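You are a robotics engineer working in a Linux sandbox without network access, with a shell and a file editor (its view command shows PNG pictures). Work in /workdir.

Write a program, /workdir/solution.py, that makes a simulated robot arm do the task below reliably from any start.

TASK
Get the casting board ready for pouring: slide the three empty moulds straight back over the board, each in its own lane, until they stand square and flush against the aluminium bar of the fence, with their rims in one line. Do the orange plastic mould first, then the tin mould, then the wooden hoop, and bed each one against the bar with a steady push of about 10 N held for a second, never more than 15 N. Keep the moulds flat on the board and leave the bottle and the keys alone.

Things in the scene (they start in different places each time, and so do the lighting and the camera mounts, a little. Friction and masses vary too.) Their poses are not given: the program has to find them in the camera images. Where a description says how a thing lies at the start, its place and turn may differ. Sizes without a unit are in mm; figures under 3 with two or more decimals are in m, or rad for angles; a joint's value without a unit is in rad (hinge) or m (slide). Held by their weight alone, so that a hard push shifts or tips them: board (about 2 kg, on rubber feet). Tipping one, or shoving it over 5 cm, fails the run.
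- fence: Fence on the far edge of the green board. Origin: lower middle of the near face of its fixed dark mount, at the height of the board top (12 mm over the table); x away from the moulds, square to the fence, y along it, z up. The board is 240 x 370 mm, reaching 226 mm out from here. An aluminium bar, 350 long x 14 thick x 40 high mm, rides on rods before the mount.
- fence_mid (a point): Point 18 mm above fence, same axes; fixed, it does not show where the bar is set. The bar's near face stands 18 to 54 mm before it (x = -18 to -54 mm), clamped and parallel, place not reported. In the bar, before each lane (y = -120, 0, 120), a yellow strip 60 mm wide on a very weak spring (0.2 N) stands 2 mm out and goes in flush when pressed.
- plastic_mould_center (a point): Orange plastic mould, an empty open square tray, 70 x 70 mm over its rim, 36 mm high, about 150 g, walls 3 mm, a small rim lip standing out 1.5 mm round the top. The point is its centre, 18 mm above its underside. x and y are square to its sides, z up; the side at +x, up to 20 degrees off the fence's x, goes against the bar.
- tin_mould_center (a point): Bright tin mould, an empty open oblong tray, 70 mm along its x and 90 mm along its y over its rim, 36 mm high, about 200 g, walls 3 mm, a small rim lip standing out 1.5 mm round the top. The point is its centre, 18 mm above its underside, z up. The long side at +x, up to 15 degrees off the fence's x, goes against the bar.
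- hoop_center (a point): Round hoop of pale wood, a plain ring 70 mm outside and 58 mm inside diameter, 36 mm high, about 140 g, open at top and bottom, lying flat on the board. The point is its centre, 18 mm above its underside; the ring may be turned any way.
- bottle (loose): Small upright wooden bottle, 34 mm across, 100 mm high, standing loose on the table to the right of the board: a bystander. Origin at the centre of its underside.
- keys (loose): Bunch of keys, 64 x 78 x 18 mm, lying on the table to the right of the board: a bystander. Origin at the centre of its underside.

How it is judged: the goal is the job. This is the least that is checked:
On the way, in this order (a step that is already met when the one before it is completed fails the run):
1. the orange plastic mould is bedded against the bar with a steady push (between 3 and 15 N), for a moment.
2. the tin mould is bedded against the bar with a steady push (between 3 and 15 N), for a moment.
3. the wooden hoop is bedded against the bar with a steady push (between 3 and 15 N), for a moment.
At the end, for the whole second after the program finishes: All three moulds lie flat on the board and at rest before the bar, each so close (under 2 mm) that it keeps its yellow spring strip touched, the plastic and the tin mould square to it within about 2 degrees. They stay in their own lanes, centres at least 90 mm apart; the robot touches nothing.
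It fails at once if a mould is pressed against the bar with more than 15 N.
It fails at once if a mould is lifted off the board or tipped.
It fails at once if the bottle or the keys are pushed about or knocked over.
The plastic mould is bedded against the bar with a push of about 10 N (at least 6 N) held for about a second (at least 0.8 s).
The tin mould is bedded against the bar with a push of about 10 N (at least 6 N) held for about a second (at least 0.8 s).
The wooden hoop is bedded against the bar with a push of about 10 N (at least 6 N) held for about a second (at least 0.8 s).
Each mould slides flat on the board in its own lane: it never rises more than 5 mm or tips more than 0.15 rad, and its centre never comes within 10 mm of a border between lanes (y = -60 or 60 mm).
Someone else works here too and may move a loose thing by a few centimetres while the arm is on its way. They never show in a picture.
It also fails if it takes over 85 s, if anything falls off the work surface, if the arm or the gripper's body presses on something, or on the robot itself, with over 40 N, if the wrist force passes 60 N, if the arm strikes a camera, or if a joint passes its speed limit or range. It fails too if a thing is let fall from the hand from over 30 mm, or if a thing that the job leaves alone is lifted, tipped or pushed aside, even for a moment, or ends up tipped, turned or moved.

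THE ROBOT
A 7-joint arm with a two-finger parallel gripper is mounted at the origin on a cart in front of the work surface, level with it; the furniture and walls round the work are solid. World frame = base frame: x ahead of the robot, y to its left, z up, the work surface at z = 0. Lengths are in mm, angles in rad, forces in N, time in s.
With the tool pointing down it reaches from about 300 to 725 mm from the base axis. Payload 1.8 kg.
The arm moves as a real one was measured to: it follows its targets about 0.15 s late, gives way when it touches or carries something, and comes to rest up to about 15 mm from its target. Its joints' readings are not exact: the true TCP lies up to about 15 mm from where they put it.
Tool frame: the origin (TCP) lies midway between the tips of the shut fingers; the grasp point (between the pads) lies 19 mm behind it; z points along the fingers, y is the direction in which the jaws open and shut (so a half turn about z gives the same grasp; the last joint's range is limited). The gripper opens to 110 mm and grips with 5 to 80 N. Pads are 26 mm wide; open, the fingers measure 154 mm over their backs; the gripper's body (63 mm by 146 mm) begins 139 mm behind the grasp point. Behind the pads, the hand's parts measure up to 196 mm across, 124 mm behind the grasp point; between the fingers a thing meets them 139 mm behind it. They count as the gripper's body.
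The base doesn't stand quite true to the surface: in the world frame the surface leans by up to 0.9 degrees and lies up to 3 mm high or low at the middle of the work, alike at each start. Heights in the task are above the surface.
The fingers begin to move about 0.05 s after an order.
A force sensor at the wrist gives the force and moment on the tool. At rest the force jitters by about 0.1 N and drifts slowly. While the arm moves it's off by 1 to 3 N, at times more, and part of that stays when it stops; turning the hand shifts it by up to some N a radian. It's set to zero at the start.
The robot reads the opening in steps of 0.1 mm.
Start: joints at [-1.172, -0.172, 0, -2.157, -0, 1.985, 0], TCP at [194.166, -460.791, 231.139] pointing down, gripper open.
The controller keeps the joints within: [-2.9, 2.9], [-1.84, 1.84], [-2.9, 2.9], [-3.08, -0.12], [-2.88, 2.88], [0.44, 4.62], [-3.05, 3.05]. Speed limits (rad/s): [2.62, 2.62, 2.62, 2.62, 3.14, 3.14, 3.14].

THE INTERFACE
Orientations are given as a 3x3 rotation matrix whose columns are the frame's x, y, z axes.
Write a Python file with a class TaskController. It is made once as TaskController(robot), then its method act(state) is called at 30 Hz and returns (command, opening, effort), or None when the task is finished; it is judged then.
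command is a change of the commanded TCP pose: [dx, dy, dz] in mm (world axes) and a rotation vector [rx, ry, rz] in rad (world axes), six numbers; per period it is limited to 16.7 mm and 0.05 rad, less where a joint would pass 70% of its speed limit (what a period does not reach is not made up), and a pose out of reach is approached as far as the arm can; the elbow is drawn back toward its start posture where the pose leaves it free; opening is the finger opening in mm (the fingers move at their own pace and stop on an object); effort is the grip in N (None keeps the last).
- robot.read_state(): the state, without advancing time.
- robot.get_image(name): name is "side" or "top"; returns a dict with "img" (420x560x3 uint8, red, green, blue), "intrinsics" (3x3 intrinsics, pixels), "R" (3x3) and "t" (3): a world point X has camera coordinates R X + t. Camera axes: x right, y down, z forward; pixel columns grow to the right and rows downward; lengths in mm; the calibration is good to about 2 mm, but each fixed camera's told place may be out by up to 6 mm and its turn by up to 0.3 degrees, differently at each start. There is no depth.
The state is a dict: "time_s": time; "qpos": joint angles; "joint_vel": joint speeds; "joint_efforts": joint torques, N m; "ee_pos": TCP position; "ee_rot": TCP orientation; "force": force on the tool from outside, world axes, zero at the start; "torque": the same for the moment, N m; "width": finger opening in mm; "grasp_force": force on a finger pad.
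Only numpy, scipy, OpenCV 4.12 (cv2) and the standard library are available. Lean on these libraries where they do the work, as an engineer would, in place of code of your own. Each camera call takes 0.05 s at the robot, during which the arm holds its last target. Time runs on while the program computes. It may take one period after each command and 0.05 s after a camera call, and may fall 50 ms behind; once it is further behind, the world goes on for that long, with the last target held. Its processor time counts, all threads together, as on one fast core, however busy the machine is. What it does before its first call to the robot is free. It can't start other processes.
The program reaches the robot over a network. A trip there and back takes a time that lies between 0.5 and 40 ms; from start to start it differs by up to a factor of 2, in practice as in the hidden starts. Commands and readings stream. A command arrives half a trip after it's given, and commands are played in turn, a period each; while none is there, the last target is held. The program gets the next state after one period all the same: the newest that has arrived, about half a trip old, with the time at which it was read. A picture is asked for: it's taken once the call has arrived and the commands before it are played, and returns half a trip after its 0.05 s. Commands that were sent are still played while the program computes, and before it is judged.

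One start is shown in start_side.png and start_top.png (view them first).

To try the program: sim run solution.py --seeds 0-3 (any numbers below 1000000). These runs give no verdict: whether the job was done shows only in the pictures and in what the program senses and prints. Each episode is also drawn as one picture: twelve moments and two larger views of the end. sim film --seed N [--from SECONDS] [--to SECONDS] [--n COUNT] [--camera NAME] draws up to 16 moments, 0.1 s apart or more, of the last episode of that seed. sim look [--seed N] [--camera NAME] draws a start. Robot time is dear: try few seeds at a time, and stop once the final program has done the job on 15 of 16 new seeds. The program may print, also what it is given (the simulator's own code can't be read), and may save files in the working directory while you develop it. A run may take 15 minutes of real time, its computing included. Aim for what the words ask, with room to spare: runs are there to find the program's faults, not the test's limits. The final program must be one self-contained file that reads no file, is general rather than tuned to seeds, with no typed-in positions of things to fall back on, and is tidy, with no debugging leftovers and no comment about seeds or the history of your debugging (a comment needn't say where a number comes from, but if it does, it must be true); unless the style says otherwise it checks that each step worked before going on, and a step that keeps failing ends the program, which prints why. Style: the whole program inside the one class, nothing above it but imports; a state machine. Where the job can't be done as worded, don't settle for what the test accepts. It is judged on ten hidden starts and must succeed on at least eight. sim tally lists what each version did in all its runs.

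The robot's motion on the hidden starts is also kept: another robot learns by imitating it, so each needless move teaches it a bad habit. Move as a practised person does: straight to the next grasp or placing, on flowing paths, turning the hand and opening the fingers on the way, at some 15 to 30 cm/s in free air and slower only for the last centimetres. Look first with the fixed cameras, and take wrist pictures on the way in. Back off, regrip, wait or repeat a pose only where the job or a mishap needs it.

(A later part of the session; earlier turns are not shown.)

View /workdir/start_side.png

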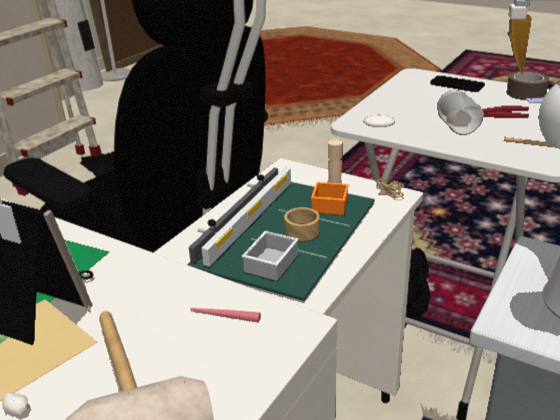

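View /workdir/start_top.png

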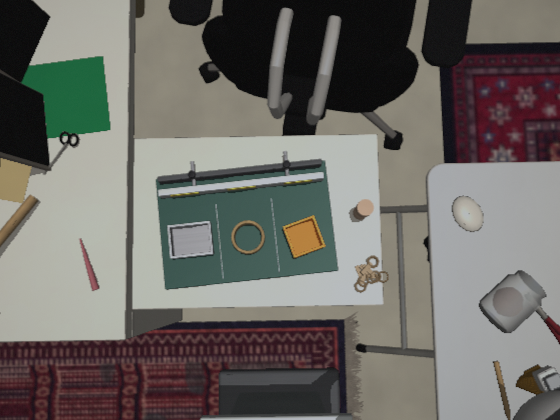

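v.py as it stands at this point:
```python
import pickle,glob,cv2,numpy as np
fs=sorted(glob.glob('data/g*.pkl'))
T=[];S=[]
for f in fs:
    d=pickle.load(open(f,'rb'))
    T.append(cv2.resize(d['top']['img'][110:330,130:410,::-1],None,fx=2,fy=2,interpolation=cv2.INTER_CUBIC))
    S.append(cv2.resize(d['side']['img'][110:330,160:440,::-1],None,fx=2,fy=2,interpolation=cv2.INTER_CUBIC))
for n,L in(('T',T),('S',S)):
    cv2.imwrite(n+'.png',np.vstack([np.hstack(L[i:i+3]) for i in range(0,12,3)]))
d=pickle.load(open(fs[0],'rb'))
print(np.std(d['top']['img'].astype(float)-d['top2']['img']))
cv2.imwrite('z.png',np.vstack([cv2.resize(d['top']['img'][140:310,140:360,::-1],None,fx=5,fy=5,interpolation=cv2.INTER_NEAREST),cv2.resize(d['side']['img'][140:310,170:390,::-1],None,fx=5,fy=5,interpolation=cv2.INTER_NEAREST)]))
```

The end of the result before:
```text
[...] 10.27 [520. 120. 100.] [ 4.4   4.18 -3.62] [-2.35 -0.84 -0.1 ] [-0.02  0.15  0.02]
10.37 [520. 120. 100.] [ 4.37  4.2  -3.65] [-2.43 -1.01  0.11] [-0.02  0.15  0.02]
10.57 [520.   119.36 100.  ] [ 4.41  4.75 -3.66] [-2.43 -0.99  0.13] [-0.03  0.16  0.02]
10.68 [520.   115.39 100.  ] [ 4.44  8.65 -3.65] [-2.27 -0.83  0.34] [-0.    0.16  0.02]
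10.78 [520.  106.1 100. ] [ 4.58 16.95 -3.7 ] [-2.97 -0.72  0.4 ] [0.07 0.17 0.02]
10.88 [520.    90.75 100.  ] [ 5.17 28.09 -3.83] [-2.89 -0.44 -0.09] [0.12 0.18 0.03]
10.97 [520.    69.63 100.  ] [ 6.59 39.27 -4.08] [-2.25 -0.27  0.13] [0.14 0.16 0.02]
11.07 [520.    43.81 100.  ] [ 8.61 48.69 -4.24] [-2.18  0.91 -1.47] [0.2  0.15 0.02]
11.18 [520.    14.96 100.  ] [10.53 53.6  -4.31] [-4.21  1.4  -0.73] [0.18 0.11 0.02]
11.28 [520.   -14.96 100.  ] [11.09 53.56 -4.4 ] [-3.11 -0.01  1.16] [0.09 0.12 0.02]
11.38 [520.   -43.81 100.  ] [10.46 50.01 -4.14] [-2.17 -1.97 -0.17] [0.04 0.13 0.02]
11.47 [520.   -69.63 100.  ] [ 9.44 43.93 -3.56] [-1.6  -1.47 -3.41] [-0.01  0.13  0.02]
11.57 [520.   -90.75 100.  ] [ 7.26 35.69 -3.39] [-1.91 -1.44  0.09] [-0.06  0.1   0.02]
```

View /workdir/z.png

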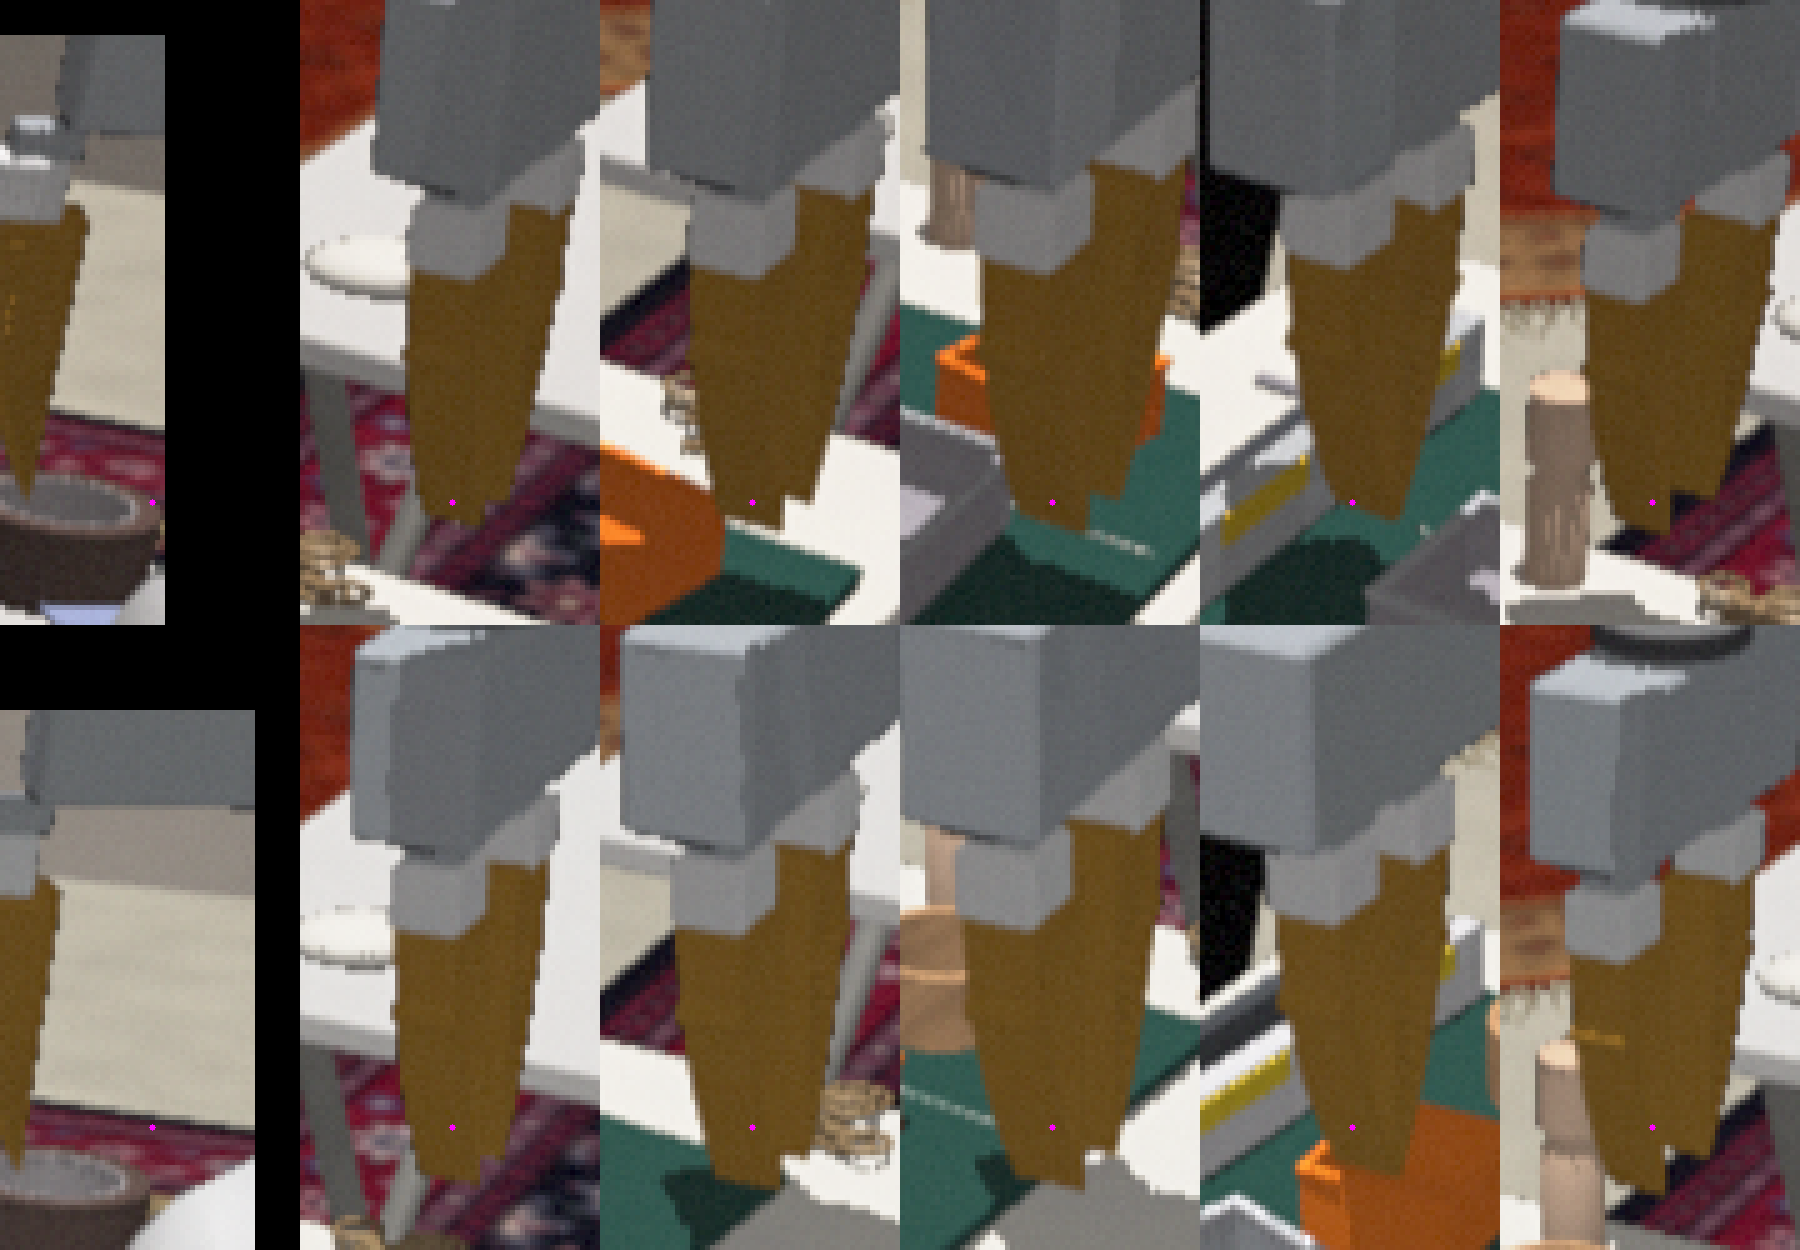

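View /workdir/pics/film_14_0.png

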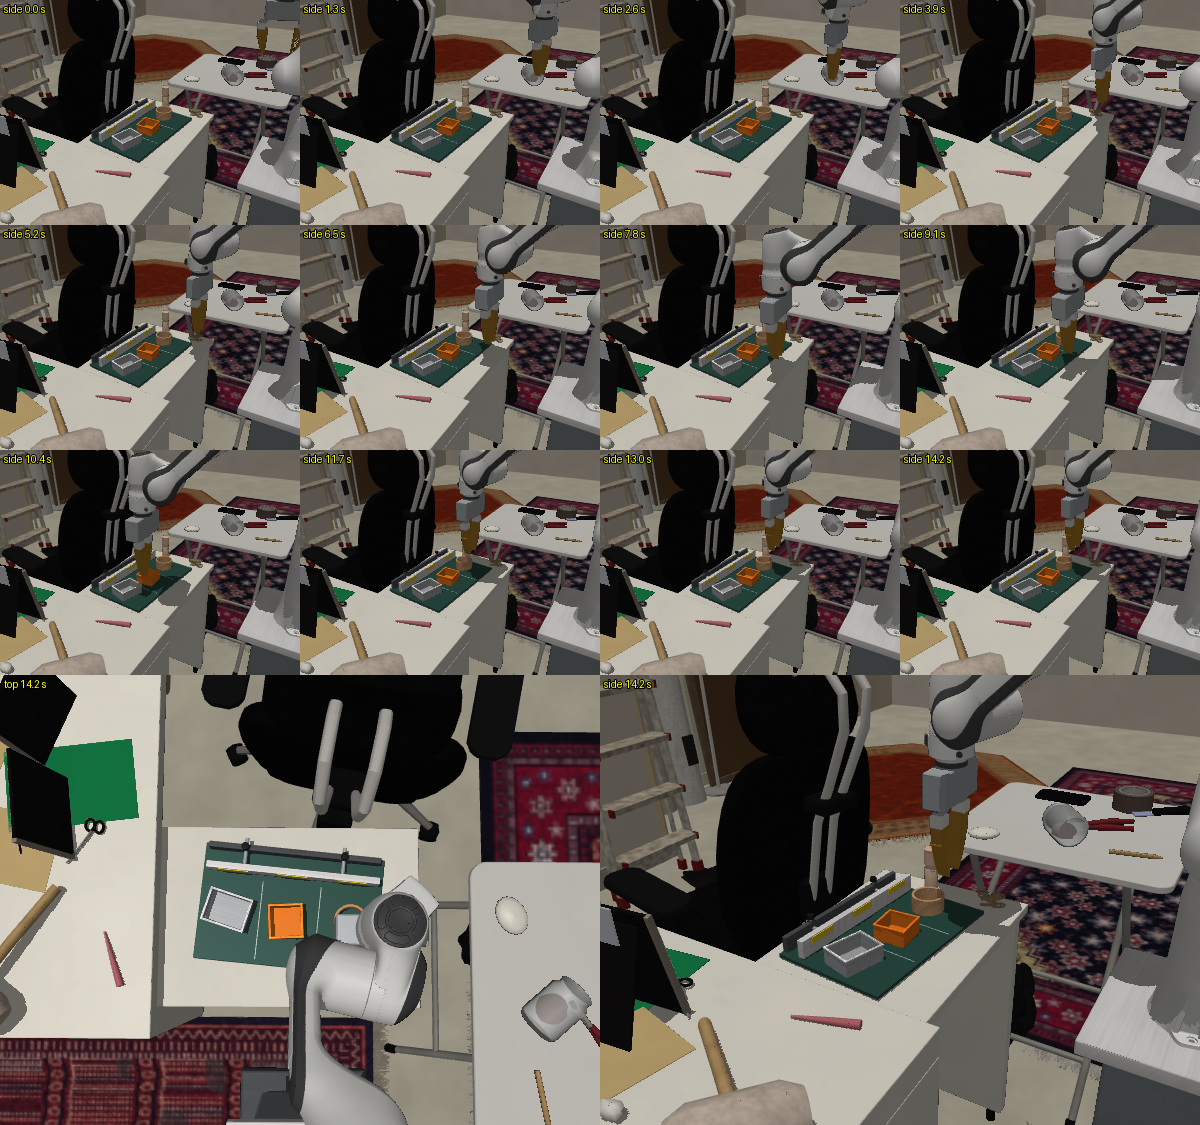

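```bash
cd /workdir; cat > fm.py <<'E'
import pickle,glob,cv2,numpy as np
from scipy.optimize import minimize
np.set_printoptions(precision=2,suppress=True,linewidth=200)
def proj(c,X):
    x=(X@c['R'].T+c['t'])@c['intrinsics'].T; return x[...,:2]/x[...,2:]
D=[]
for f in sorted(glob.glob('d2/m*.pkl')):
  log,im=pickle.load(open(f,'rb'))
  for d,st in im[1:]:
    c=d['side'];I=c['img'].astype(np.float32)
    u=proj(c,st['ee_pos']-st['ee_rot'][:,2]*60).round().astype(int)
    col=np.median(I[u[1]-4:u[1]+5,u[0]-4:u[0]+5].reshape(-1,3),0)
    P=np.exp(-((I-col)**2).sum(2)/2/16**2)
    D.append((c,st,2*P-1,d['top'])); print(col,st['width'])
def polys(c,st,m):
    out=[]
    for sg in(-1,1):
        pts=[[sx*a,sg*(st['width']/2+t*k),-h] for h,a,t in((0,m[0],m[1]),(25,m[6],m[7]),(50,m[2],m[3]),(95,m[4],m[5])) for sx in(-1,1) for k in(0,1)]
        out.append(proj(c,np.array(pts)@st['ee_rot'].T+st['ee_pos']))
    return out
Z=4
def score(m,show=False):
    tot=0;ims=[]
    for c,st,S,_ in D:
        u=proj(c,st['ee_pos']).round().astype(int);o=u-[35,65]
        R=cv2.resize(S[o[1]:o[1]+85,o[0]:o[0]+70],None,fx=Z,fy=Z,interpolation=cv2.INTER_LINEAR)
        T=np.zeros((65*Z,50*Z),np.uint8)
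        pp=[cv2.convexHull(np.round(((p-o-10+.5)*Z-.5)*16).astype(np.int32)) for p in polys(c,st,m)]
        for p in pp: cv2.fillConvexPoly(T,p,255,cv2.LINE_8,4)
        r=cv2.matchTemplate(R,T.astype(np.float32)/255,cv2.TM_CCORR);_,v,_,l=cv2.minMaxLoc(r);tot+=v
        if show:
            print(np.array(l)/Z-10)
            V=cv2.resize(c['img'][o[1]:o[1]+85,o[0]:o[0]+70,::-1],None,fx=Z,fy=Z,interpolation=cv2.INTER_CUBIC)
            for p in pp: cv2.polylines(V,[p+np.array(l)*16],True,(255,255,0),1,cv2.LINE_8,4)
            ims.append(V)
    if show: cv2.imwrite('z.png',np.vstack([np.hstack(ims[:6]),np.hstack(ims[6:])]))
    return -tot
r=minimize(score,[10,2,13,13,13,22,12,7],method='Powell',bounds=[(5,16),(0,8),(8,16),(4,22),(8,18),(10,35),(8,16),(2,14)],options=dict(maxfev=500,xtol=.2));print(r.x);score(r.x,True)
L=[]
for c,st,S,t in D:
    u=proj(t,st['ee_pos']-st['ee_rot'][:,2]*450).round().astype(int)
    L.append(cv2.resize(cv2.getRectSubPix(t['img'][:,:,::-1].copy(),(100,100),tuple(map(float,u))),None,fx=3,fy=3,interpolation=cv2.INTER_CUBIC))
cv2.imwrite('y.png',np.vstack([np.hstack(L[:6]),np.hstack(L[6:])]))
E
python3 fm.py
```

View /workdir/z.png

View /workdir/y.png

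```text
[90. 65. 25.] 25.016000000000002
[91. 66. 26.] 25.016000000000002
[91. 65. 26.] 25.016000000000002
[91. 65. 25.] 25.016000000000002
[90. 65. 25.] 0.472
[91. 66. 26.] 40.001999999999995
[102.  75.  28.] 25.016000000000002
[102.  74.  29.] 25.016000000000002
[101.  74.  28.] 25.016000000000002
[101.  74.  29.] 25.016000000000002
[102.  74.  29.] 0.472
[101.  74.  29.] 40.001999999999995
[12.32  6.57 13.39 15.19 13.53 34.91 15.13  4.28]
[ 1.25 -1.5 ]
[ 2.   -1.75]
[ 2.5  -1.75]
[ 3.25 -1.  ]
[ 2.75 -0.75]
[ 2.  -2.5]
[0. 5.]
[1.   5.25]
[2.  5.5]
[2.75 5.5 ]
[2.75 7.  ]
[1.25 4.5 ]
```

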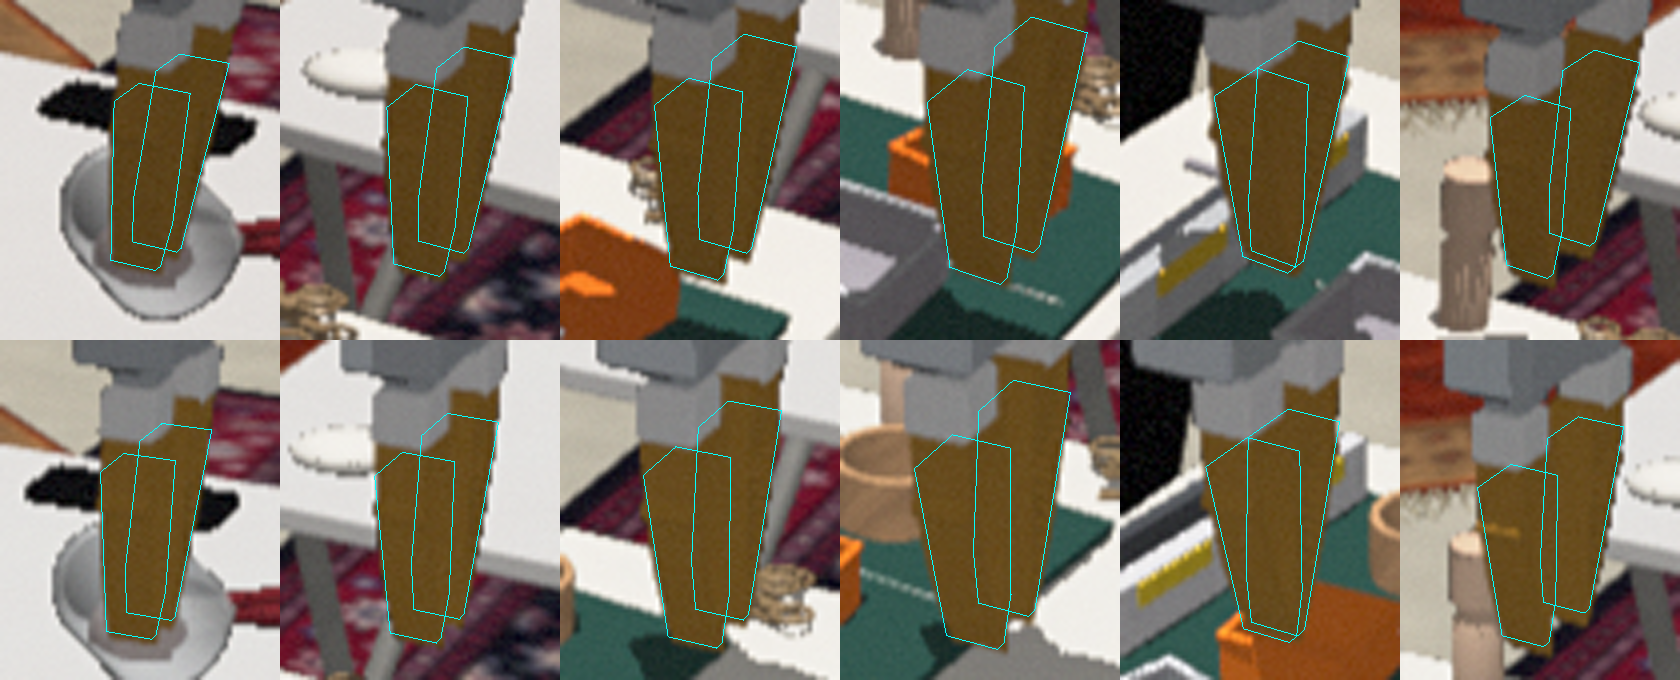

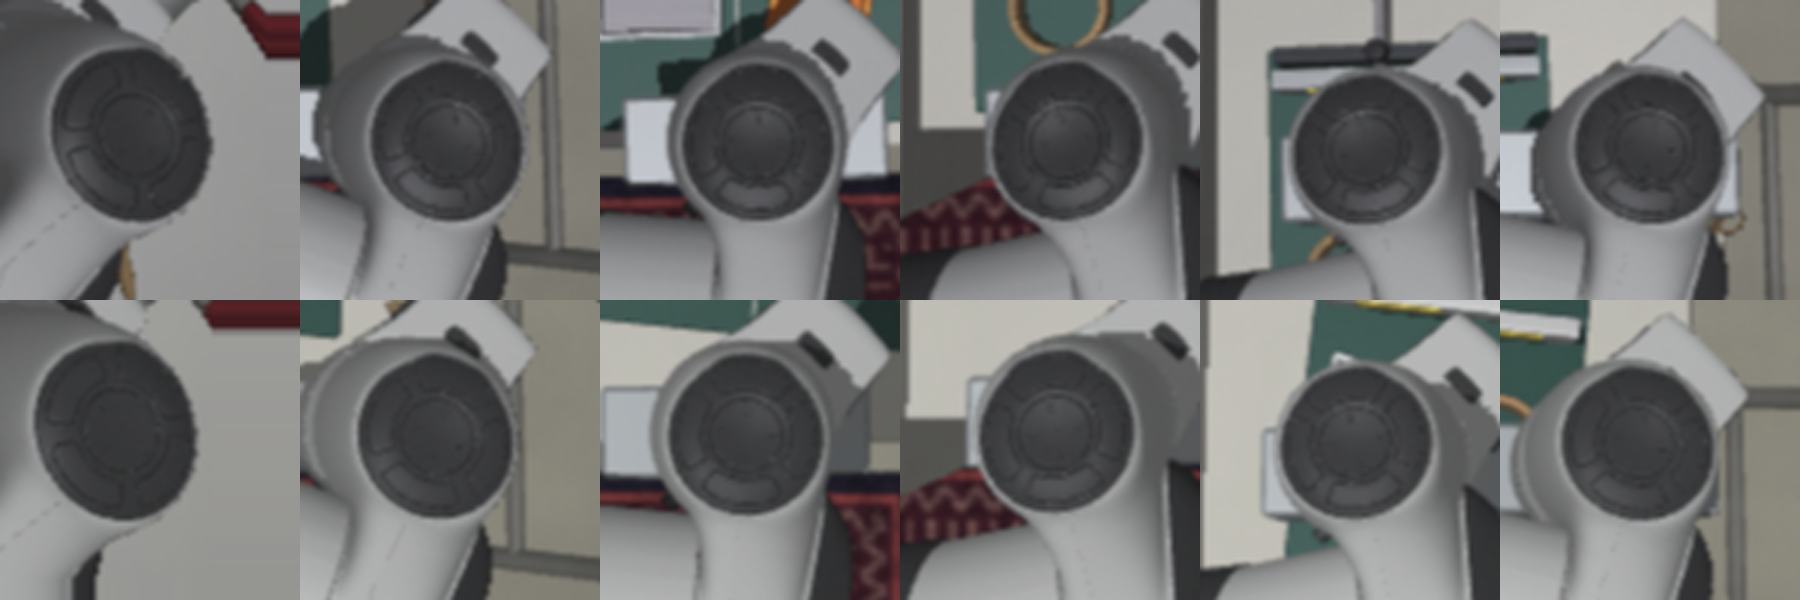

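```bash
cd /workdir; cat > solution.py <<'E'
import cv2
import numpy as np
from scipy.interpolate import BPoly
from scipy.optimize import least_squares
from scipy.spatial.transform import Rotation


class TaskController:
    """Slides three moulds against the fence bar with two slightly parted fingers.

    States: survey -> (travel -> aim -> slide -> bed) per mould -> withdraw -> inspect.
    Each state is a generator that yields commands and returns the next state.

    Board frame: origin on the board top below the middle of the bar's near face,
    x into the bar, y along it, z up.  Poses in it are (x, y, yaw) for a mould and
    (x, y, z, yaw) for the finger tips.  Units are mm, rad, N and s.
    """

    DT = 1 / 30
    ORDER = ("plastic", "tin", "hoop")
    ATTEMPTS = 3

    # Scene
    BOARD_TOP, BOARD_SIZE = 12.0, (240.0, 370.0)
    BAR_HEIGHT, BAR_THICKNESS = 40.0, 14.0
    LANES = (-120.0, 0.0, 120.0)
    MOULD_HEIGHT, HALF_DEPTH, LIP = 36.0, 35.0, 1.5
    HALF_WIDTH = {"plastic": 35.0, "tin": 45.0, "hoop": 35.0}

    # Hand
    FINGER_HALF_WIDTH = 13.0
    FINGER_WEDGE = ((0.0, 2.5), (80.0, 27.0))   # (height over the tip, thickness)
    CAP_HEIGHT, CAP_RADIUS = 420.0, 34.0        # dark disc on top of the wrist
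    OPENING = {"plastic": 30.0, "tin": 40.0, "hoop": 36.0}
    GRIP = 40.0

    # Motion
    LAG = 0.18
    FREE_SPEED, SLIDE_SPEED, CREEP_SPEED, ACCELERATION = 290.0, 90.0, 16.0, 700.0
    PUSH_HEIGHT, HOVER_HEIGHT, STAND_OFF = 17.0, 56.0, 22.0
    CREEP_LENGTH = 10.0

    # Bedding
    PUSH_FORCE, HOLD_TIME = 10.0, 1.1

    def __init__(self, robot):
        cv2.setNumThreads(1)
        self.robot = robot
        self.state = None
        self.step = self._survey()
        self.todo = list(self.ORDER)
        self.failures = {}
        self.moulds, self.lanes = {}, {}
        self.side_shift = np.zeros(2)
        self.offset = np.zeros(3)               # true minus reported tip position, world axes
        self.offset_cov = np.diag([8.0, 8.0, 7.0]) ** 2
        self.trim = np.zeros(6)
        self.history = []

    def act(self, state):
        self.state = state
        while self.step is not None:
            try:
                return next(self.step)
            except StopIteration as finished:
                self.step = finished.value() if finished.value else None
        return None

    # ------------------------------------------------------------------ states

    def _survey(self):
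        """Find the board, the bar and the moulds before moving."""
        self.sent = (self.state["ee_pos"].copy(), Rotation.from_matrix(self.state["ee_rot"]))
        for _ in range(self.ATTEMPTS):
            top, side = self._picture("top"), self._picture("side")
            if self._find_board(top) and self._find_moulds(top) and self._register(side):
                self.target = self._tip()
                self.opening = self.state["width"]
                return self._travel
            yield np.zeros(6), self.state["width"], None
        print("Stopped: the board and its three moulds were not found in the pictures.")

    def _travel(self):
        """Arc to a point above the board just behind the next mould."""
        name = self.todo[0]
        start, goal = self.target, self._behind(name, self.moulds[name], self.STAND_OFF)
        goal[2] = self.HOVER_HEIGHT
        if start[2] < self.MOULD_HEIGHT:
            knots = [start, start + (-25, 0, 0, 0), start + (-25, 0, 85, 0),
                     goal + (0, 0, 35, 0), goal]
        else:
            rise = min(60.0, 0.2 * np.linalg.norm(goal[:2] - start[:2]))
            knots = [start, goal + (0, 0, rise, 0), goal]
        yield from self._follow(self._curve(knots), self.FREE_SPEED, self.OPENING[name])
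        return self._aim

    def _aim(self):
        """See where the fingers truly are and whether the mould is still in its place."""
        name = self.todo[0]
        top = self._picture("top") if name == self.ORDER[0] else None
        side = self._picture("side")
        seen = self._fit_mould(side, name, self.moulds[name], reach=55.0, turn=0.42)
        if seen is None or not self._locate_hand(side, top):
            yield self._command(self.target)
            return self._retry(f"the {name} mould or the fingers cannot be seen", self._aim)
        change = seen - self.moulds[name]
        if np.hypot(*change[:2]) > 5.0 or abs(change[2]) > 0.1:
            self.moulds[name] = seen
        if np.hypot(*change[:2]) > 12.0:
            return self._retry(f"the {name} mould keeps being moved", self._travel)
        return self._slide

    def _slide(self):
        """Come down behind the mould and push it along its lane until it meets the bar."""
        name = self.todo[0]
        push = self._push_path(name)
        low = self._behind(name, self.moulds[name], self.STAND_OFF)
        descent = self._curve([self.target, low + (0, 0, 5, 0), low, push[0]])
        path = np.vstack([descent, push[1:]])
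        flush = self._behind(name, (-self.HALF_DEPTH, 0.0, 0.0), 0.0)[0]
        speed = np.where(path[:, 0] < flush - self.CREEP_LENGTH, self.SLIDE_SPEED, self.CREEP_SPEED)
        forces = []
        for command in self._follow(path, speed, self.OPENING[name]):
            forces.append(self._force())
            self.sliding_force = np.median(forces[-18:-3] or forces, axis=0)
            load = np.mean(forces[-2:], axis=0) - self.sliding_force
            near = self._tip()[0] > flush - 2 * self.CREEP_LENGTH
            if near and -load[0] > 3.0:
                return self._bed
            if np.linalg.norm(np.mean(forces[-2:], axis=0) - forces[0]) > 8.0:
                break
            yield command
        yield from self._back_off()
        return self._retry(f"the {name} mould does not slide to the bar", self._travel)

    def _bed(self):
        """Press the mould against the bar with a steady force, then ease off."""
        name = self.todo[0]
        began, steady_since, held = self.state["time_s"], None, False
        load = self._force() - self.sliding_force
        while not held and self.state["time_s"] - began < 6.0:
            now = self.state["time_s"]
            load += 0.5 * (self._force() - self.sliding_force - load)
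            error = self.PUSH_FORCE + load[0]
            steady_since = (steady_since or now) if abs(error) < 1.5 else None
            held = steady_since is not None and now - steady_since > self.HOLD_TIME
            velocity = np.clip([2.5 * error, 1.0 * load[1], 0.0, 0.0], -25.0, 18.0)
            yield self._command(self.target + velocity * self.DT, servo=(0, 0, 1, 0, 0, 0))
        tip = self._tip()
        pose = np.array([-self.HALF_DEPTH, tip[1], 0.0])
        seen = self._fit_mould(self._picture("side"), name, pose, reach=40.0, turn=0.2)
        self.moulds[name] = pose if seen is None else seen
        yield from self._back_off()
        if not held or seen is None or not self._seated(name, seen, gap=5.0, skew=0.1):
            return self._retry(f"the {name} mould does not bed against the bar", self._travel)
        self.todo.pop(0)
        return self._travel if self.todo else self._withdraw

    def _withdraw(self):
        """Draw the hand back and up, out of the top camera's view of the moulds."""
        start = self.target
        knots = [start, start + (-40, 0, 0, 0), start + (-130, 0, 90, 0)]
        yield from self._follow(self._curve(knots), self.FREE_SPEED, self.opening)
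        return self._inspect

    def _inspect(self):
        """Check from above that all three moulds stand square and flush."""
        yield self._command(self.target)
        top = self._picture("top")
        for name in self.ORDER:
            seen = self._fit_mould(top, name, self.moulds[name], reach=45.0, turn=0.2)
            if seen is not None:
                self.moulds[name] = seen
            if seen is None or not self._seated(name, seen, gap=3.0, skew=0.045):
                self.todo.append(name)
        if self.todo:
            return self._retry(f"not seated at the end: {', '.join(self.todo)}", self._travel)
        print("Done: all three moulds are bedded against the bar.")

    def _retry(self, reason, state):
        """Go on to `state`, or end the program once the same thing has failed too often."""
        self.failures[reason] = self.failures.get(reason, 0) + 1
        if self.failures[reason] < self.ATTEMPTS:
            print(f"Trying again: {reason}.")
            return state
        print(f"Stopped: {reason}.")
        return None

    def _seated(self, name, pose, gap, skew):
        return (abs(pose[0] + self.HALF_DEPTH) < gap and abs(pose[2]) < skew
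                and abs(pose[1] - self.lanes[name]) < 30.0)

    # ---------------------------------------------------------------- planning

    def _behind(self, name, pose, gap):
        """Tip pose that faces the mould's rear side squarely, `gap` short of touching it."""
        depth = self.HALF_DEPTH
        if name == "hoop":
            depth = np.sqrt(depth ** 2 - (self.OPENING[name] / 2) ** 2)
        x, y, yaw = pose
        back = depth + self.FINGER_HALF_WIDTH + gap
        return np.array([x - back * np.cos(yaw), y - back * np.sin(yaw), self.PUSH_HEIGHT, yaw])

    def _push_path(self, name):
        """Tip poses that turn the mould square and ease it toward the middle of its lane."""
        x, y, yaw = self.moulds[name]
        run = max(-self.HALF_DEPTH - x, 1.0)
        distance = np.arange(0.0, run + 30.0, 1.0)
        heading = yaw * np.clip(1 - distance / max(0.8 * run, 10.0), 0, 1)
        drift = 0.5 * np.cumsum(np.tan(heading))
        stray = y + drift[-1] - self.lanes[name]
        slip = np.clip((np.clip(stray, -6.0, 6.0) - stray) / run, -0.25, 0.25)
        lateral = y + drift + slip * np.minimum(distance, run)
        return np.array([self._behind(name, pose, 0.0)
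                         for pose in zip(x + distance, lateral, heading)])

    @staticmethod
    def _curve(knots):
        return BPoly(np.array(knots, float)[:, None], [0, 1])(np.linspace(0, 1, 80))

    # ------------------------------------------------------------------ motion

    def _follow(self, path, speed, opening):
        """Run along `path` from rest to rest within the speed and acceleration limits."""
        steps = np.linalg.norm(np.diff(path, axis=0) * (1, 1, 1, 100), axis=1) + 1e-6
        along = np.r_[0, np.cumsum(steps)]
        limit = np.broadcast_to(speed, len(path)).copy()
        limit[[0, -1]] = 0.0
        reachable = limit ** 2 + 2 * self.ACCELERATION * np.abs(along[:, None] - along)
        speed = np.sqrt(reachable.min(axis=1))
        times = np.r_[0, np.cumsum(2 * steps / (speed[1:] + speed[:-1]))]
        first_opening = self.opening
        for t in np.arange(self.DT, times[-1] + self.DT, self.DT):
            self.opening = np.interp(t / times[-1], (0.15, 0.7), (first_opening, opening))
            yield self._command(np.array([np.interp(t, times, axis) for axis in path.T]))

    def _back_off(self):
        """Take the load off straight backward, so that the fingers cannot drag the mould up."""
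        goal = self.target.copy()
        goal[0] = min(goal[0], self._tip()[0]) - 4.0
        yield from self._follow(self._curve([self.target, goal]), 60.0, self.opening)

    def _command(self, target, servo=(1, 1, 1, 1, 1, 1)):
        """Command a tip pose, trimming out the arm's slow tracking error on the `servo` axes."""
        now = self.state["time_s"]
        speed = np.linalg.norm(target[:3] - self.target[:3]) / self.DT
        self.target = target
        self.history = self.history[-15:] + [np.r_[now, target, speed]]
        past = np.array(self.history).T
        due = np.array([np.interp(now - self.LAG, past[0], axis) for axis in past[1:]])
        twist = self._attitude(due[3]) * Rotation.from_matrix(self.state["ee_rot"]).inv()
        error = np.r_[due[:3] - self._tip()[:3], twist.as_rotvec()]
        gain = 2.5 / (1 + (max(speed, due[4]) / 120.0) ** 2)
        bound = np.repeat((15.0, 0.05), 3)
        self.trim = np.clip(self.trim + gain * self.DT * error * servo, -bound, bound)
        position = self._to_world(target[:3] + self.trim[:3]) - self.offset
        attitude = Rotation.from_rotvec(self.trim[3:]) * self._attitude(target[3])
        command = np.r_[position - self.sent[0], (attitude * self.sent[1].inv()).as_rotvec()]
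        self.sent = (position, attitude)
        return command, self.opening, self.GRIP

    def _attitude(self, yaw):
        return Rotation.from_euler("xz", (np.pi, self.board_yaw + yaw))

    def _tip(self):
        """Best estimate of the true tip pose in the board frame."""
        position = (self.state["ee_pos"] + self.offset - self.origin) @ self.axes
        heading = self.state["ee_rot"][:, 0] @ self.axes
        return np.r_[position, np.arctan2(heading[1], heading[0])]

    def _force(self):
        return self.state["force"] @ self.axes

    def _set_board(self, origin, yaw):
        self.origin, self.board_yaw = np.r_[origin[:2], self.BOARD_TOP], yaw
        self.axes = Rotation.from_euler("z", yaw).as_matrix()

    def _to_world(self, points):
        return np.asarray(points) @ self.axes.T + self.origin

    # -------------------------------------------------------- finding the scene

    def _picture(self, camera):
        """A picture with its projection matrix, its redness map and the arm's state."""
        shot = self.robot.get_image(camera)
        self.state = self.robot.read_state()
        intrinsics = np.array(shot["intrinsics"], float)
        if camera == "side":
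            intrinsics[:2, 2] += self.side_shift
        rgb = shot["img"].astype(np.float32)
        return {"rgb": rgb, "redness": np.log((rgb[..., 0] + 8) / (rgb[..., 1] + 8)),
                "P": intrinsics @ np.c_[shot["R"], shot["t"]], "state": self.state}

    def _find_board(self, top):
        """Set the board frame from the green patch of the board's size and the bar on it."""
        green = (cv2.blur(top["redness"], (3, 3)) < -0.13).astype(np.uint8)
        green = cv2.morphologyEx(green, cv2.MORPH_CLOSE, np.ones((5, 5), np.uint8))
        patches, _ = cv2.findContours(green, cv2.RETR_EXTERNAL, cv2.CHAIN_APPROX_SIMPLE)
        for patch in sorted(patches, key=cv2.contourArea, reverse=True)[:5]:
            rim = self._unproject(top, patch[:, 0], self.BOARD_TOP)
            centre, size, angle = cv2.minAreaRect(rim.astype(np.float32))
            if abs(max(size) - self.BOARD_SIZE[1]) < 20 and 140 < min(size) < 260:
                break
        else:
            return False
        self._set_board(centre, np.radians((angle + 45) % 90 - 45))
        self.near_edge = -min(size) / 2

        # The bar's top is the bright stripe across the board; its far edge is the sharp one.
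        xs, ys = np.arange(0.0, 140.0, 0.5), np.arange(-165.0, 166.0, 3.0)
        gray = self._sample(top, top["rgb"].mean(axis=2), xs, ys, self.BAR_HEIGHT)
        dark = np.percentile(gray, 20)
        contrast = np.percentile(gray, 25, axis=1) - dark
        stripe = np.argmax(contrast > 0.5 * contrast.max())
        rows = slice(stripe + 10, stripe + 50)
        fall = -np.gradient(cv2.GaussianBlur(gray, (1, 0), 0, sigmaY=2), axis=0)[rows]
        edge = np.c_[xs[rows][fall.argmax(axis=0)], ys].astype(np.float32)
        dx, dy, x, y = cv2.fitLine(edge, cv2.DIST_HUBER, 0, 0.01, 0.001).ravel()
        face = x - y * dx / dy - self.BAR_THICKNESS
        self._set_board(self._to_world((face, 0, 0)), self.board_yaw - np.arctan(dx / dy))
        self.near_edge -= face
        return -220 < self.near_edge < -160

    def _find_moulds(self, top):
        """Tell which mould lies in which lane, and fit each one's pose."""
        blobs = []
        for lane in self.LANES:
            xs, ys = np.arange(self.near_edge + 5, -10.0), np.arange(lane - 54, lane + 55)
            redness = self._sample(top, top["redness"], xs, ys, 0.0)
            rows, columns = np.nonzero(redness > -0.1)
            if len(rows) < 500:
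                return False
            blobs.append((len(rows), np.median(redness[rows, columns]), lane,
                          np.array([xs[rows].mean(), ys[columns].mean(), 0.0])))
        hoop, *trays = sorted(blobs, key=lambda blob: blob[0])
        tin, plastic = sorted(trays, key=lambda blob: blob[1])
        for name, (_, _, lane, guess) in zip(self.ORDER, (plastic, tin, hoop)):
            self.lanes[name] = lane
            self.moulds[name] = self._fit_mould(top, name, guess, reach=20.0, turn=0.42)
        return all(pose is not None for pose in self.moulds.values())

    def _register(self, side):
        """Shift the side camera's picture so that it agrees with the top camera on the moulds."""
        outlines = [self._outline(side, self._mould_corners(name, pose))
                    for name, pose in self.moulds.items()]
        shift = self._fit_shift(side, side["redness"], 0.03, outlines, reach=16)
        if shift is None:
            return False
        self.side_shift = self.side_shift + shift
        return True

    def _mould_corners(self, name, pose):
        """World points whose convex hull is the mould."""
        if name == "hoop":
            angles = np.linspace(0, 2 * np.pi, 24, endpoint=False)
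            rim = base = self.HALF_DEPTH * np.c_[np.cos(angles), np.sin(angles)]
        else:
            signs = np.array([(1, 1), (1, -1), (-1, -1), (-1, 1)])
            rim = signs * (self.HALF_DEPTH, self.HALF_WIDTH[name])
            base = rim - signs * self.LIP
        points = np.vstack([np.insert(rim, 2, self.MOULD_HEIGHT, 1), np.insert(base, 2, 0.0, 1)])
        cos, sin = np.cos(pose[2]), np.sin(pose[2])
        points[:, :2] = points[:, :2] @ [[cos, sin], [-sin, cos]] + pose[:2]
        return self._to_world(points)

    def _fit_mould(self, view, name, guess, reach, turn):
        """The mould's pose within `reach` of the guess and `turn` of square, or None."""
        centre = self._to_world((*guess[:2], self.MOULD_HEIGHT / 2))
        pixel = self._project(view, centre)
        pixels = int(reach * np.linalg.norm(self._jacobian(view, centre), 2))
        yaws = [0.0] if name == "hoop" else np.linspace(-turn, turn, 2 * round(turn / 0.1) + 1)
        outlines = [self._outline(view, self._mould_corners(name, np.r_[guess[:2], yaw]))
                    for yaw in yaws]
        best, shift, score = self._search(view, view["redness"], 0.03, outlines, pixels)
        if score < 0.2:
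            return None
        found = self._unproject(view, [pixel + shift], centre[2])[0]
        pose = np.r_[(np.r_[found, 0] - self.origin) @ self.axes[:, :2], yaws[best]]
        free = 2 if name == "hoop" else 3
        for _ in range(2):
            points, normals = self._outline(view, self._mould_corners(name, pose))
            arms = points - self._to_world((*pose[:2], 0))
            motions = (self.axes[:, 0], self.axes[:, 1], np.cross((0, 0, 1), arms))
            flow = [self._project(view, points + 1e-3 * motion) - self._project(view, points)
                    for motion in motions[:free]]
            slopes = 1e3 * np.einsum("kni,ni->nk", flow, normals)
            pose[:free] += self._snap(view["redness"], self._project(view, points), normals, slopes)
        return pose

    # --------------------------------------------------------- finding the hand

    def _locate_hand(self, side, top):
        """Update the tip offset from the fingers (side view) and the wrist cap (top view)."""
        tip, axes = side["state"]["ee_pos"] + self.offset, side["state"]["ee_rot"]
        gap = side["state"]["width"] / 2
        fingers = [tip + np.array([(x * self.FINGER_HALF_WIDTH, y * (gap + back * thickness), -up)
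                                   for up, thickness in self.FINGER_WEDGE
                                   for x in (-1, 1) for back in (0, 1)]) @ axes.T
                   for y in (-1, 1)]
        outlines = []
        for finger, other in (fingers, fingers[::-1]):
            points, normals = self._outline(side, finger)
            cover = cv2.convexHull(self._project(side, other).astype(np.float32))
            clear = [cv2.pointPolygonTest(cover, tuple(p), True) < -1.5
                     for p in self._project(side, points)]
            keep = np.array(clear) & ((tip - points) @ axes[:, 2] < 70.0)
            outlines.append((points[keep], normals[keep]))
        middle = self._project(side, tip - 65.0 * axes[:, 2])
        colour = np.median(cv2.getRectSubPix(side["rgb"], (11, 11), tuple(middle)), axis=(0, 1))
        likeness = -cv2.sqrt(cv2.transform((side["rgb"] - colour) ** 2, np.ones((1, 3))))
        shift = self._fit_shift(side, likeness, 4.0, outlines, reach=16)
        if shift is None:
            return False
        rows, readings, sigmas = [self._jacobian(side, tip)], [shift], [0.7, 0.7]

        if top is not None:
            axes = top["state"]["ee_rot"]
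            cap = top["state"]["ee_pos"] + self.offset - self.CAP_HEIGHT * axes[:, 2]
            angles = np.linspace(0, 2 * np.pi, 32, endpoint=False)
            disc = cap + self.CAP_RADIUS * np.c_[np.cos(angles), np.sin(angles)] @ axes[:, :2].T
            shift = self._fit_shift(top, -top["rgb"][..., 1], 4.0, [self._outline(top, disc)], 20)
            if shift is not None:
                rows.append(self._jacobian(top, cap))
                readings.append(shift)
                sigmas += [2.5, 5.0]

        model, cov = np.vstack(rows), self.offset_cov + 1.5 ** 2 * np.eye(3)
        gain = cov @ model.T @ np.linalg.inv(model @ cov @ model.T + np.diag(sigmas) ** 2)
        change = gain @ np.concatenate(readings)
        self.offset_cov = cov - gain @ model @ cov
        self.offset = self.offset + change
        moved = np.r_[change @ self.axes, 0.0]
        self.target = self.target + moved
        self.history = [entry + np.r_[0, moved, 0] for entry in self.history]
        return True

    # ---------------------------------------------------------- outline fitting

    @staticmethod
    def _project(view, points):
        image = points @ view["P"][:, :3].T + view["P"][:, 3]
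        return image[..., :2] / image[..., 2:]

    @staticmethod
    def _unproject(view, pixels, height):
        """World x, y of the pixels on the level plane at `height`."""
        plane = np.c_[view["P"][:, :2], view["P"][:, 2] * height + view["P"][:, 3]]
        return cv2.perspectiveTransform(np.array([pixels], float), np.linalg.inv(plane))[0]

    def _jacobian(self, view, point):
        return (self._project(view, point + np.eye(3)) - self._project(view, point)).T

    def _sample(self, view, image, xs, ys, height):
        """The image on a grid of the board frame, one row per x."""
        grid = np.stack(np.meshgrid(xs, ys, [height], indexing="ij"), axis=-1)[:, :, 0]
        pixels = self._project(view, self._to_world(grid)).astype(np.float32)
        return cv2.remap(image, pixels, None, cv2.INTER_LINEAR)

    def _outline(self, view, corners):
        """World points along a convex body's silhouette, with their outward image normals."""
        pixels = self._project(view, corners)
        hull = cv2.convexHull(pixels.astype(np.float32), returnPoints=False).ravel()
        sides = pixels[np.roll(hull, -1)] - pixels[hull]
        lengths = np.linalg.norm(sides, axis=1)
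        ends = np.cumsum(lengths)
        along = np.arange(0.5, ends[-1], 1.5)
        side = np.searchsorted(ends, along)
        share = ((ends[side] - along) / lengths[side])[:, None]
        points = share * corners[hull[side]] + (1 - share) * corners[np.roll(hull, -1)[side]]
        return points, sides[side, ::-1] * (1, -1) / lengths[side, None]

    def _search(self, view, image, noise, outlines, reach):
        """Which outline, at which pixel shift, best rings a patch brighter than its surround."""
        pixels = [np.rint(self._project(view, points)).astype(int) for points, _ in outlines]
        low, high = np.vstack(pixels).min(axis=0), np.vstack(pixels).max(axis=0)
        size = high - low + 1
        window = cv2.getRectSubPix(np.ascontiguousarray(image, np.float32),
                                   tuple(map(int, size + 2 * reach)), tuple((low + high) / 2))
        window = cv2.GaussianBlur(window, (0, 0), 1.0)
        fall = -np.dstack(np.gradient(window)[::-1])
        fall /= np.linalg.norm(fall, axis=2, keepdims=True) + noise
        results = []
        for index, (where, (_, normals)) in enumerate(zip(pixels, outlines)):
            template = np.zeros((size[1], size[0], 2), np.float32)
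            np.add.at(template, tuple((where - low).T[::-1]), normals / len(normals))
            _, score, _, peak = cv2.minMaxLoc(cv2.matchTemplate(fall, template, cv2.TM_CCORR))
            results.append((index, np.array(peak, float) - reach, score))
        return max(results, key=lambda result: result[2])

    @staticmethod
    def _snap(image, pixels, normals, slopes):
        """Robust parameter step that moves outline pixels onto the nearest falling edge."""
        steps = np.arange(-3.0, 3.1, 0.5)
        probes = (pixels[:, None] + steps[:, None] * normals[:, None]).astype(np.float32)
        profile = cv2.remap(np.ascontiguousarray(image, np.float32), probes, None, cv2.INTER_LINEAR)
        fall = np.maximum(profile[:, :-2] - profile[:, 2:], 0) ** 2 + 1e-12
        distance = fall @ steps[1:-1] / fall.sum(axis=1)
        strength = np.sqrt(fall.max(axis=1))
        clear = strength > 0.3 * np.percentile(strength, 70)
        slopes, distance = slopes[clear], distance[clear]
        return least_squares(lambda step: slopes @ step - distance, np.zeros(slopes.shape[1]),
                             lambda step: slopes.copy(), loss="soft_l1", f_scale=0.4,
                             x_scale="jac", max_nfev=6).x

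    def _fit_shift(self, view, image, noise, outlines, reach):
        """The pixel shift that lays the outlines, taken together, on the image, or None."""
        points, normals = map(np.vstack, zip(*outlines))
        _, shift, score = self._search(view, image, noise, [(points, normals)], reach)
        if score < 0.25:
            return None
        for _ in range(2):
            shift += self._snap(image, self._project(view, points) + shift, normals, normals)
        return shift
E
cat > off.py <<'E'
import pickle,glob,cv2,numpy as np,time,sys
from solution import TaskController as TC
np.set_printoptions(precision=2,suppress=True,linewidth=200)
class Rb:
    def get_image(s,n): return s.d[n]
    def read_state(s): return s.st
class C(TC):
    def _search(s,*a):
        r=super()._search(*a); s.sc.append(round(r[2],2)); return r
def draw(c,v,box):
    I=cv2.resize(v['rgb'][:,:,::-1].astype(np.uint8),None,fx=3,fy=3,interpolation=cv2.INTER_CUBIC)
    P=[c._outline(v,c._mould_corners(n,p))[0] for n,p in c.moulds.items()]+[c._to_world(np.array([[0,y,40] for y in range(-175,176,10)]))]
    for p in c._project(v,np.vstack(P)): cv2.circle(I,tuple(((p+.5)*3-.5).round().astype(int)),0,(255,0,255),-1)
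    return I[box[1]*3:box[1]*3+510,box[0]*3:box[0]*3+660]
if __name__=='__main__':
  T=[];S=[]
  for f in sorted(glob.glob('data/g*.pkl')):
    r=Rb();r.d=pickle.load(open(f,'rb'));r.st=r.d['st'];c=C(r);c.sc=[]
    t=time.time();top=c._picture('top');side=c._picture('side')
    ok=c._find_board(top),c._find_moulds(top),c._register(side);t=time.time()-t
    print(ok,c.origin,round(c.board_yaw,3),round(c.near_edge),c.side_shift,round(t,3))
    side=c._picture('side')
    for n,p in c.moulds.items():
        t=time.time();q=c._fit_mould(side,n,p+[20,-20,0],55,.42);t=time.time()-t
        print('   ',n,(p-[-35,c.lanes[n],0])*[1,1,57.3],None if q is None else (q-p)*[1,1,57.3],round(t,3))
    print('   ',c.sc)
    T.append(draw(c,top,(140,140)));S.append(draw(c,side,(170,150)))
  for n,L in(('T',T),('S',S)): cv2.imwrite(n+'.png',np.vstack([np.hstack(L[i:i+3]) for i in range(0,12,3)]))
  for f in sorted(glob.glob('d2/m*.pkl')):
    log,im=pickle.load(open(f,'rb'));r=Rb();r.d,r.st=im[0];c=C(r);c.sc=[]
    top=c._picture('top');side=c._picture('side');c._find_board(top),c._find_moulds(top),c._register(side);c.target=np.zeros(4)
    for r.d,r.st in im[2:]:
      o=[]
      for tp in (None,c._picture('top')):
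        c.offset=np.zeros(3);c.offset_cov=np.diag([8.,8,7])**2;c.sc=[];t=time.time()
        c._locate_hand(c._picture('side'),tp);o.append(c.offset)
      print(r.st['ee_pos'],*o,c.sc,round(time.time()-t,3))
E
python3 off.py
```

```text
(np.True_, True, True) [576.78 102.78  12.  ] 0.088 -173 [ 1.38 -3.9 ] 0.042
    plastic [-55.94  -1.    -2.99] [ 0.64 -1.4   0.46] 0.014
    tin [-55.01   2.14   1.13] [-1.42  5.22 -0.07] 0.012
    hoop [-46.02  -5.09   0.  ] [-0.63  1.67  0.  ] 0.003
    [0.88, 0.74, 0.84, 0.68, 0.88, 0.31, 0.83]
(np.True_, True, True) [643.06  29.64  12.  ] -0.103 -184 [1.73 4.44] 0.037
    plastic [-56.86   3.76   8.01] [ 0.43 -0.29 -0.79] 0.012
    tin [-46.21   4.33 -12.49] [-0.51 -0.62  0.48] 0.013
    hoop [-43.81  -5.49   0.  ] [-0.31  2.78  0.  ] 0.003
    [0.86, 0.73, 0.85, 0.71, 0.88, 0.61, 0.73]
(np.True_, True, True) [597.47  72.84  12.  ] 0.017 -207 [-1.13 -1.81] 0.035
    plastic [-85.17   0.16 -11.79] [-1.45  2.03 -1.27] 0.012
    tin [-73.05  -4.14   0.52] [ 0.32 -0.83 -0.37] 0.012
    hoop [-98.62  -0.28   0.  ] [ 0.81 -0.55  0.  ] 0.003
    [0.85, 0.7, 0.82, 0.65, 0.78, 0.42, 0.82]
(np.True_, True, True) [670.57  43.47  12.  ] -0.084 -206 [-1.8   2.07] 0.033
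    plastic [-88.82   1.1  -15.48] [-0.1   1.16 -0.39] 0.012
    tin [-82.46   0.89  -8.9 ] [-1.08  2.6  -2.07] 0.012
    hoop [-75.48   2.78   0.  ] [ 0.44 -1.6   0.  ] 0.003
    [0.86, 0.73, 0.84, 0.63, 0.88, 0.29, 0.85]
(np.True_, True, True) [573.14  83.52  12.  ] -0.048 -177 [ 0.07 -1.31] 0.032
    plastic [-68.7    4.52 -15.43] [-0.67 -0.28 -0.7 ] 0.013
    tin [-69.16  -1.32  -6.65] [   2.84 -102.97   -8.85] 0.014
    hoop [-53.62   4.41   0.  ] [-0.58  2.98  0.  ] 0.003
    [0.83, 0.74, 0.8, 0.61, 0.83, 0.52, 0.66]
(np.True_, True, True) [671.04  62.66  12.  ] -0.09 -196 [-1.9   0.27] 0.033
    plastic [-65.83  -1.96 -11.21] [ 0.34 -0.91 -0.13] 0.012
    tin [-72.75   2.67  -0.59] [-0.62  2.12  0.22] 0.012
    hoop [-54.86  -0.01   0.  ] [-0.23  0.46  0.  ] 0.003
    [0.85, 0.76, 0.83, 0.73, 0.88, 0.52, 0.84]
(np.True_, True, True) [632.64  48.66  12.  ] -0.023 -203 [-1.08 -0.5 ] 0.033
    plastic [-71.88  -4.51  -5.96] [ 0.22  0.8  -0.79] 0.012
    tin [-98.22   3.98   8.78] [-2.35  2.66 -0.83] 0.012
    hoop [-58.46   1.69   0.  ] [ 0.91 -1.2   0.  ] 0.004
    [0.81, 0.64, 0.79, 0.71, 0.89, 0.41, 0.86]
(np.True_, True, True) [666.96  51.1   12.  ] -0.054 -190 [-0.68 -0.12] 0.033
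    plastic [-74.39  -0.98  11.53] [-1.27  2.96  0.56] 0.011
    tin [-52.56  -1.2   -5.52] [ 0.3  -0.11 -0.71] 0.012
    hoop [-72.16   3.66   0.  ] [ 0.63 -0.99  0.  ] 0.003
    [0.83, 0.74, 0.84, 0.73, 0.8, 0.6, 0.85]
(np.True_, True, True) [582.02  80.51  12.  ] 0.054 -187 [ 2.26 -3.71] 0.032
    plastic [-75.53  -2.11  -3.96] [-0.54  1.88  0.42] 0.012
    tin [-73.46  -3.95  -5.89] [ 1.92 54.4   8.66] 0.011
    hoop [-46.05  -1.16   0.  ] [ 0.93 -2.24  0.  ] 0.003
    [0.81, 0.71, 0.8, 0.61, 0.85, 0.3, 0.82]
(np.True_, True, True) [653.58  62.22  12.  ] 0.052 -175 [0.51 5.37] 0.032
    plastic [-41.31   3.55  14.07] [-0.55 -0.63  1.39] 0.013
    tin [-68.94  -1.37 -10.97] [0.05 0.13 0.48] 0.012
    hoop [-69.32   2.39   0.  ] [-0.84  3.52  0.  ] 0.003
    [0.82, 0.72, 0.84, 0.65, 0.84, 0.48, 0.65]
(np.True_, True, True) [602.28  48.48  12.  ] -0.074 -182 [-1.23  1.67] 0.034
    plastic [-61.25   3.92  11.79] [-0.09  0.63  0.53] 0.012
    tin [-55.18   2.28  -4.13] [-0.89  1.56 -0.57] 0.012
    hoop [-57.74  -3.59   0.  ] [ 0.38 -0.46  0.  ] 0.003
    [0.86, 0.63, 0.81, 0.56, 0.83, 0.3, 0.63]
(np.True_, True, True) [646.3   38.42  12.  ] -0.094 -204 [-7.95 -3.63] 0.035
    plastic [-71.96  -2.69 -12.64] [-2.43  3.73 -1.26] 0.011
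    tin [-92.88   4.33   0.24] [ 2.51 -1.86 -0.15] 0.013
    hoop [-60.44   0.93   0.  ] [ 0.15 -0.68  0.  ] 0.003
    [0.89, 0.76, 0.85, 0.66, 0.85, 0.48, 0.78]
[ 396.27 -117.83  111.98] [-7.21 -0.05 -3.93] [-5.42 -3.97 -6.01] [0.77, 0.82] 0.008
[397.49   2.26  99.73] [-8.14 -1.27 -2.85] [-6.82 -3.6  -4.32] [0.81, 0.81] 0.007
[393.74 119.84 100.92] [-8.95 -1.39 -3.31] [-7.7 -3.3 -4.7] [0.7, 0.82] 0.008
[524.38 124.2   96.37] [-12.07   6.46 -15.5 ] [ -7.91   0.5  -19.64] [0.79, 0.82] 0.007
[ 521.3  -120.33   99.36] [-8.03 -0.39 -5.09] [-5.87 -3.96 -7.  ] [0.78, 0.83] 0.007
[ 396.28 -117.83  111.98] [-0.88  3.38 -5.47] [ 0.47  0.19 -7.09] [0.79, 0.82] 0.009
[397.48   2.26  99.72] [-3.05  2.71 -5.18] [-1.85  0.52 -6.52] [0.83, 0.83] 0.009
[393.76 119.84 100.92] [-4.07  1.91 -4.42] [-3.17  0.73 -5.29] [0.78, 0.84] 0.008
[524.38 124.19  96.35] [ -7.77   9.71 -16.44] [ -3.59   3.7  -20.49] [0.78, 0.85] 0.008
[ 521.32 -120.33   99.37] [-1.78  3.56 -6.42] [ 0.2  -0.03 -8.25] [0.81, 0.85] 0.008
```

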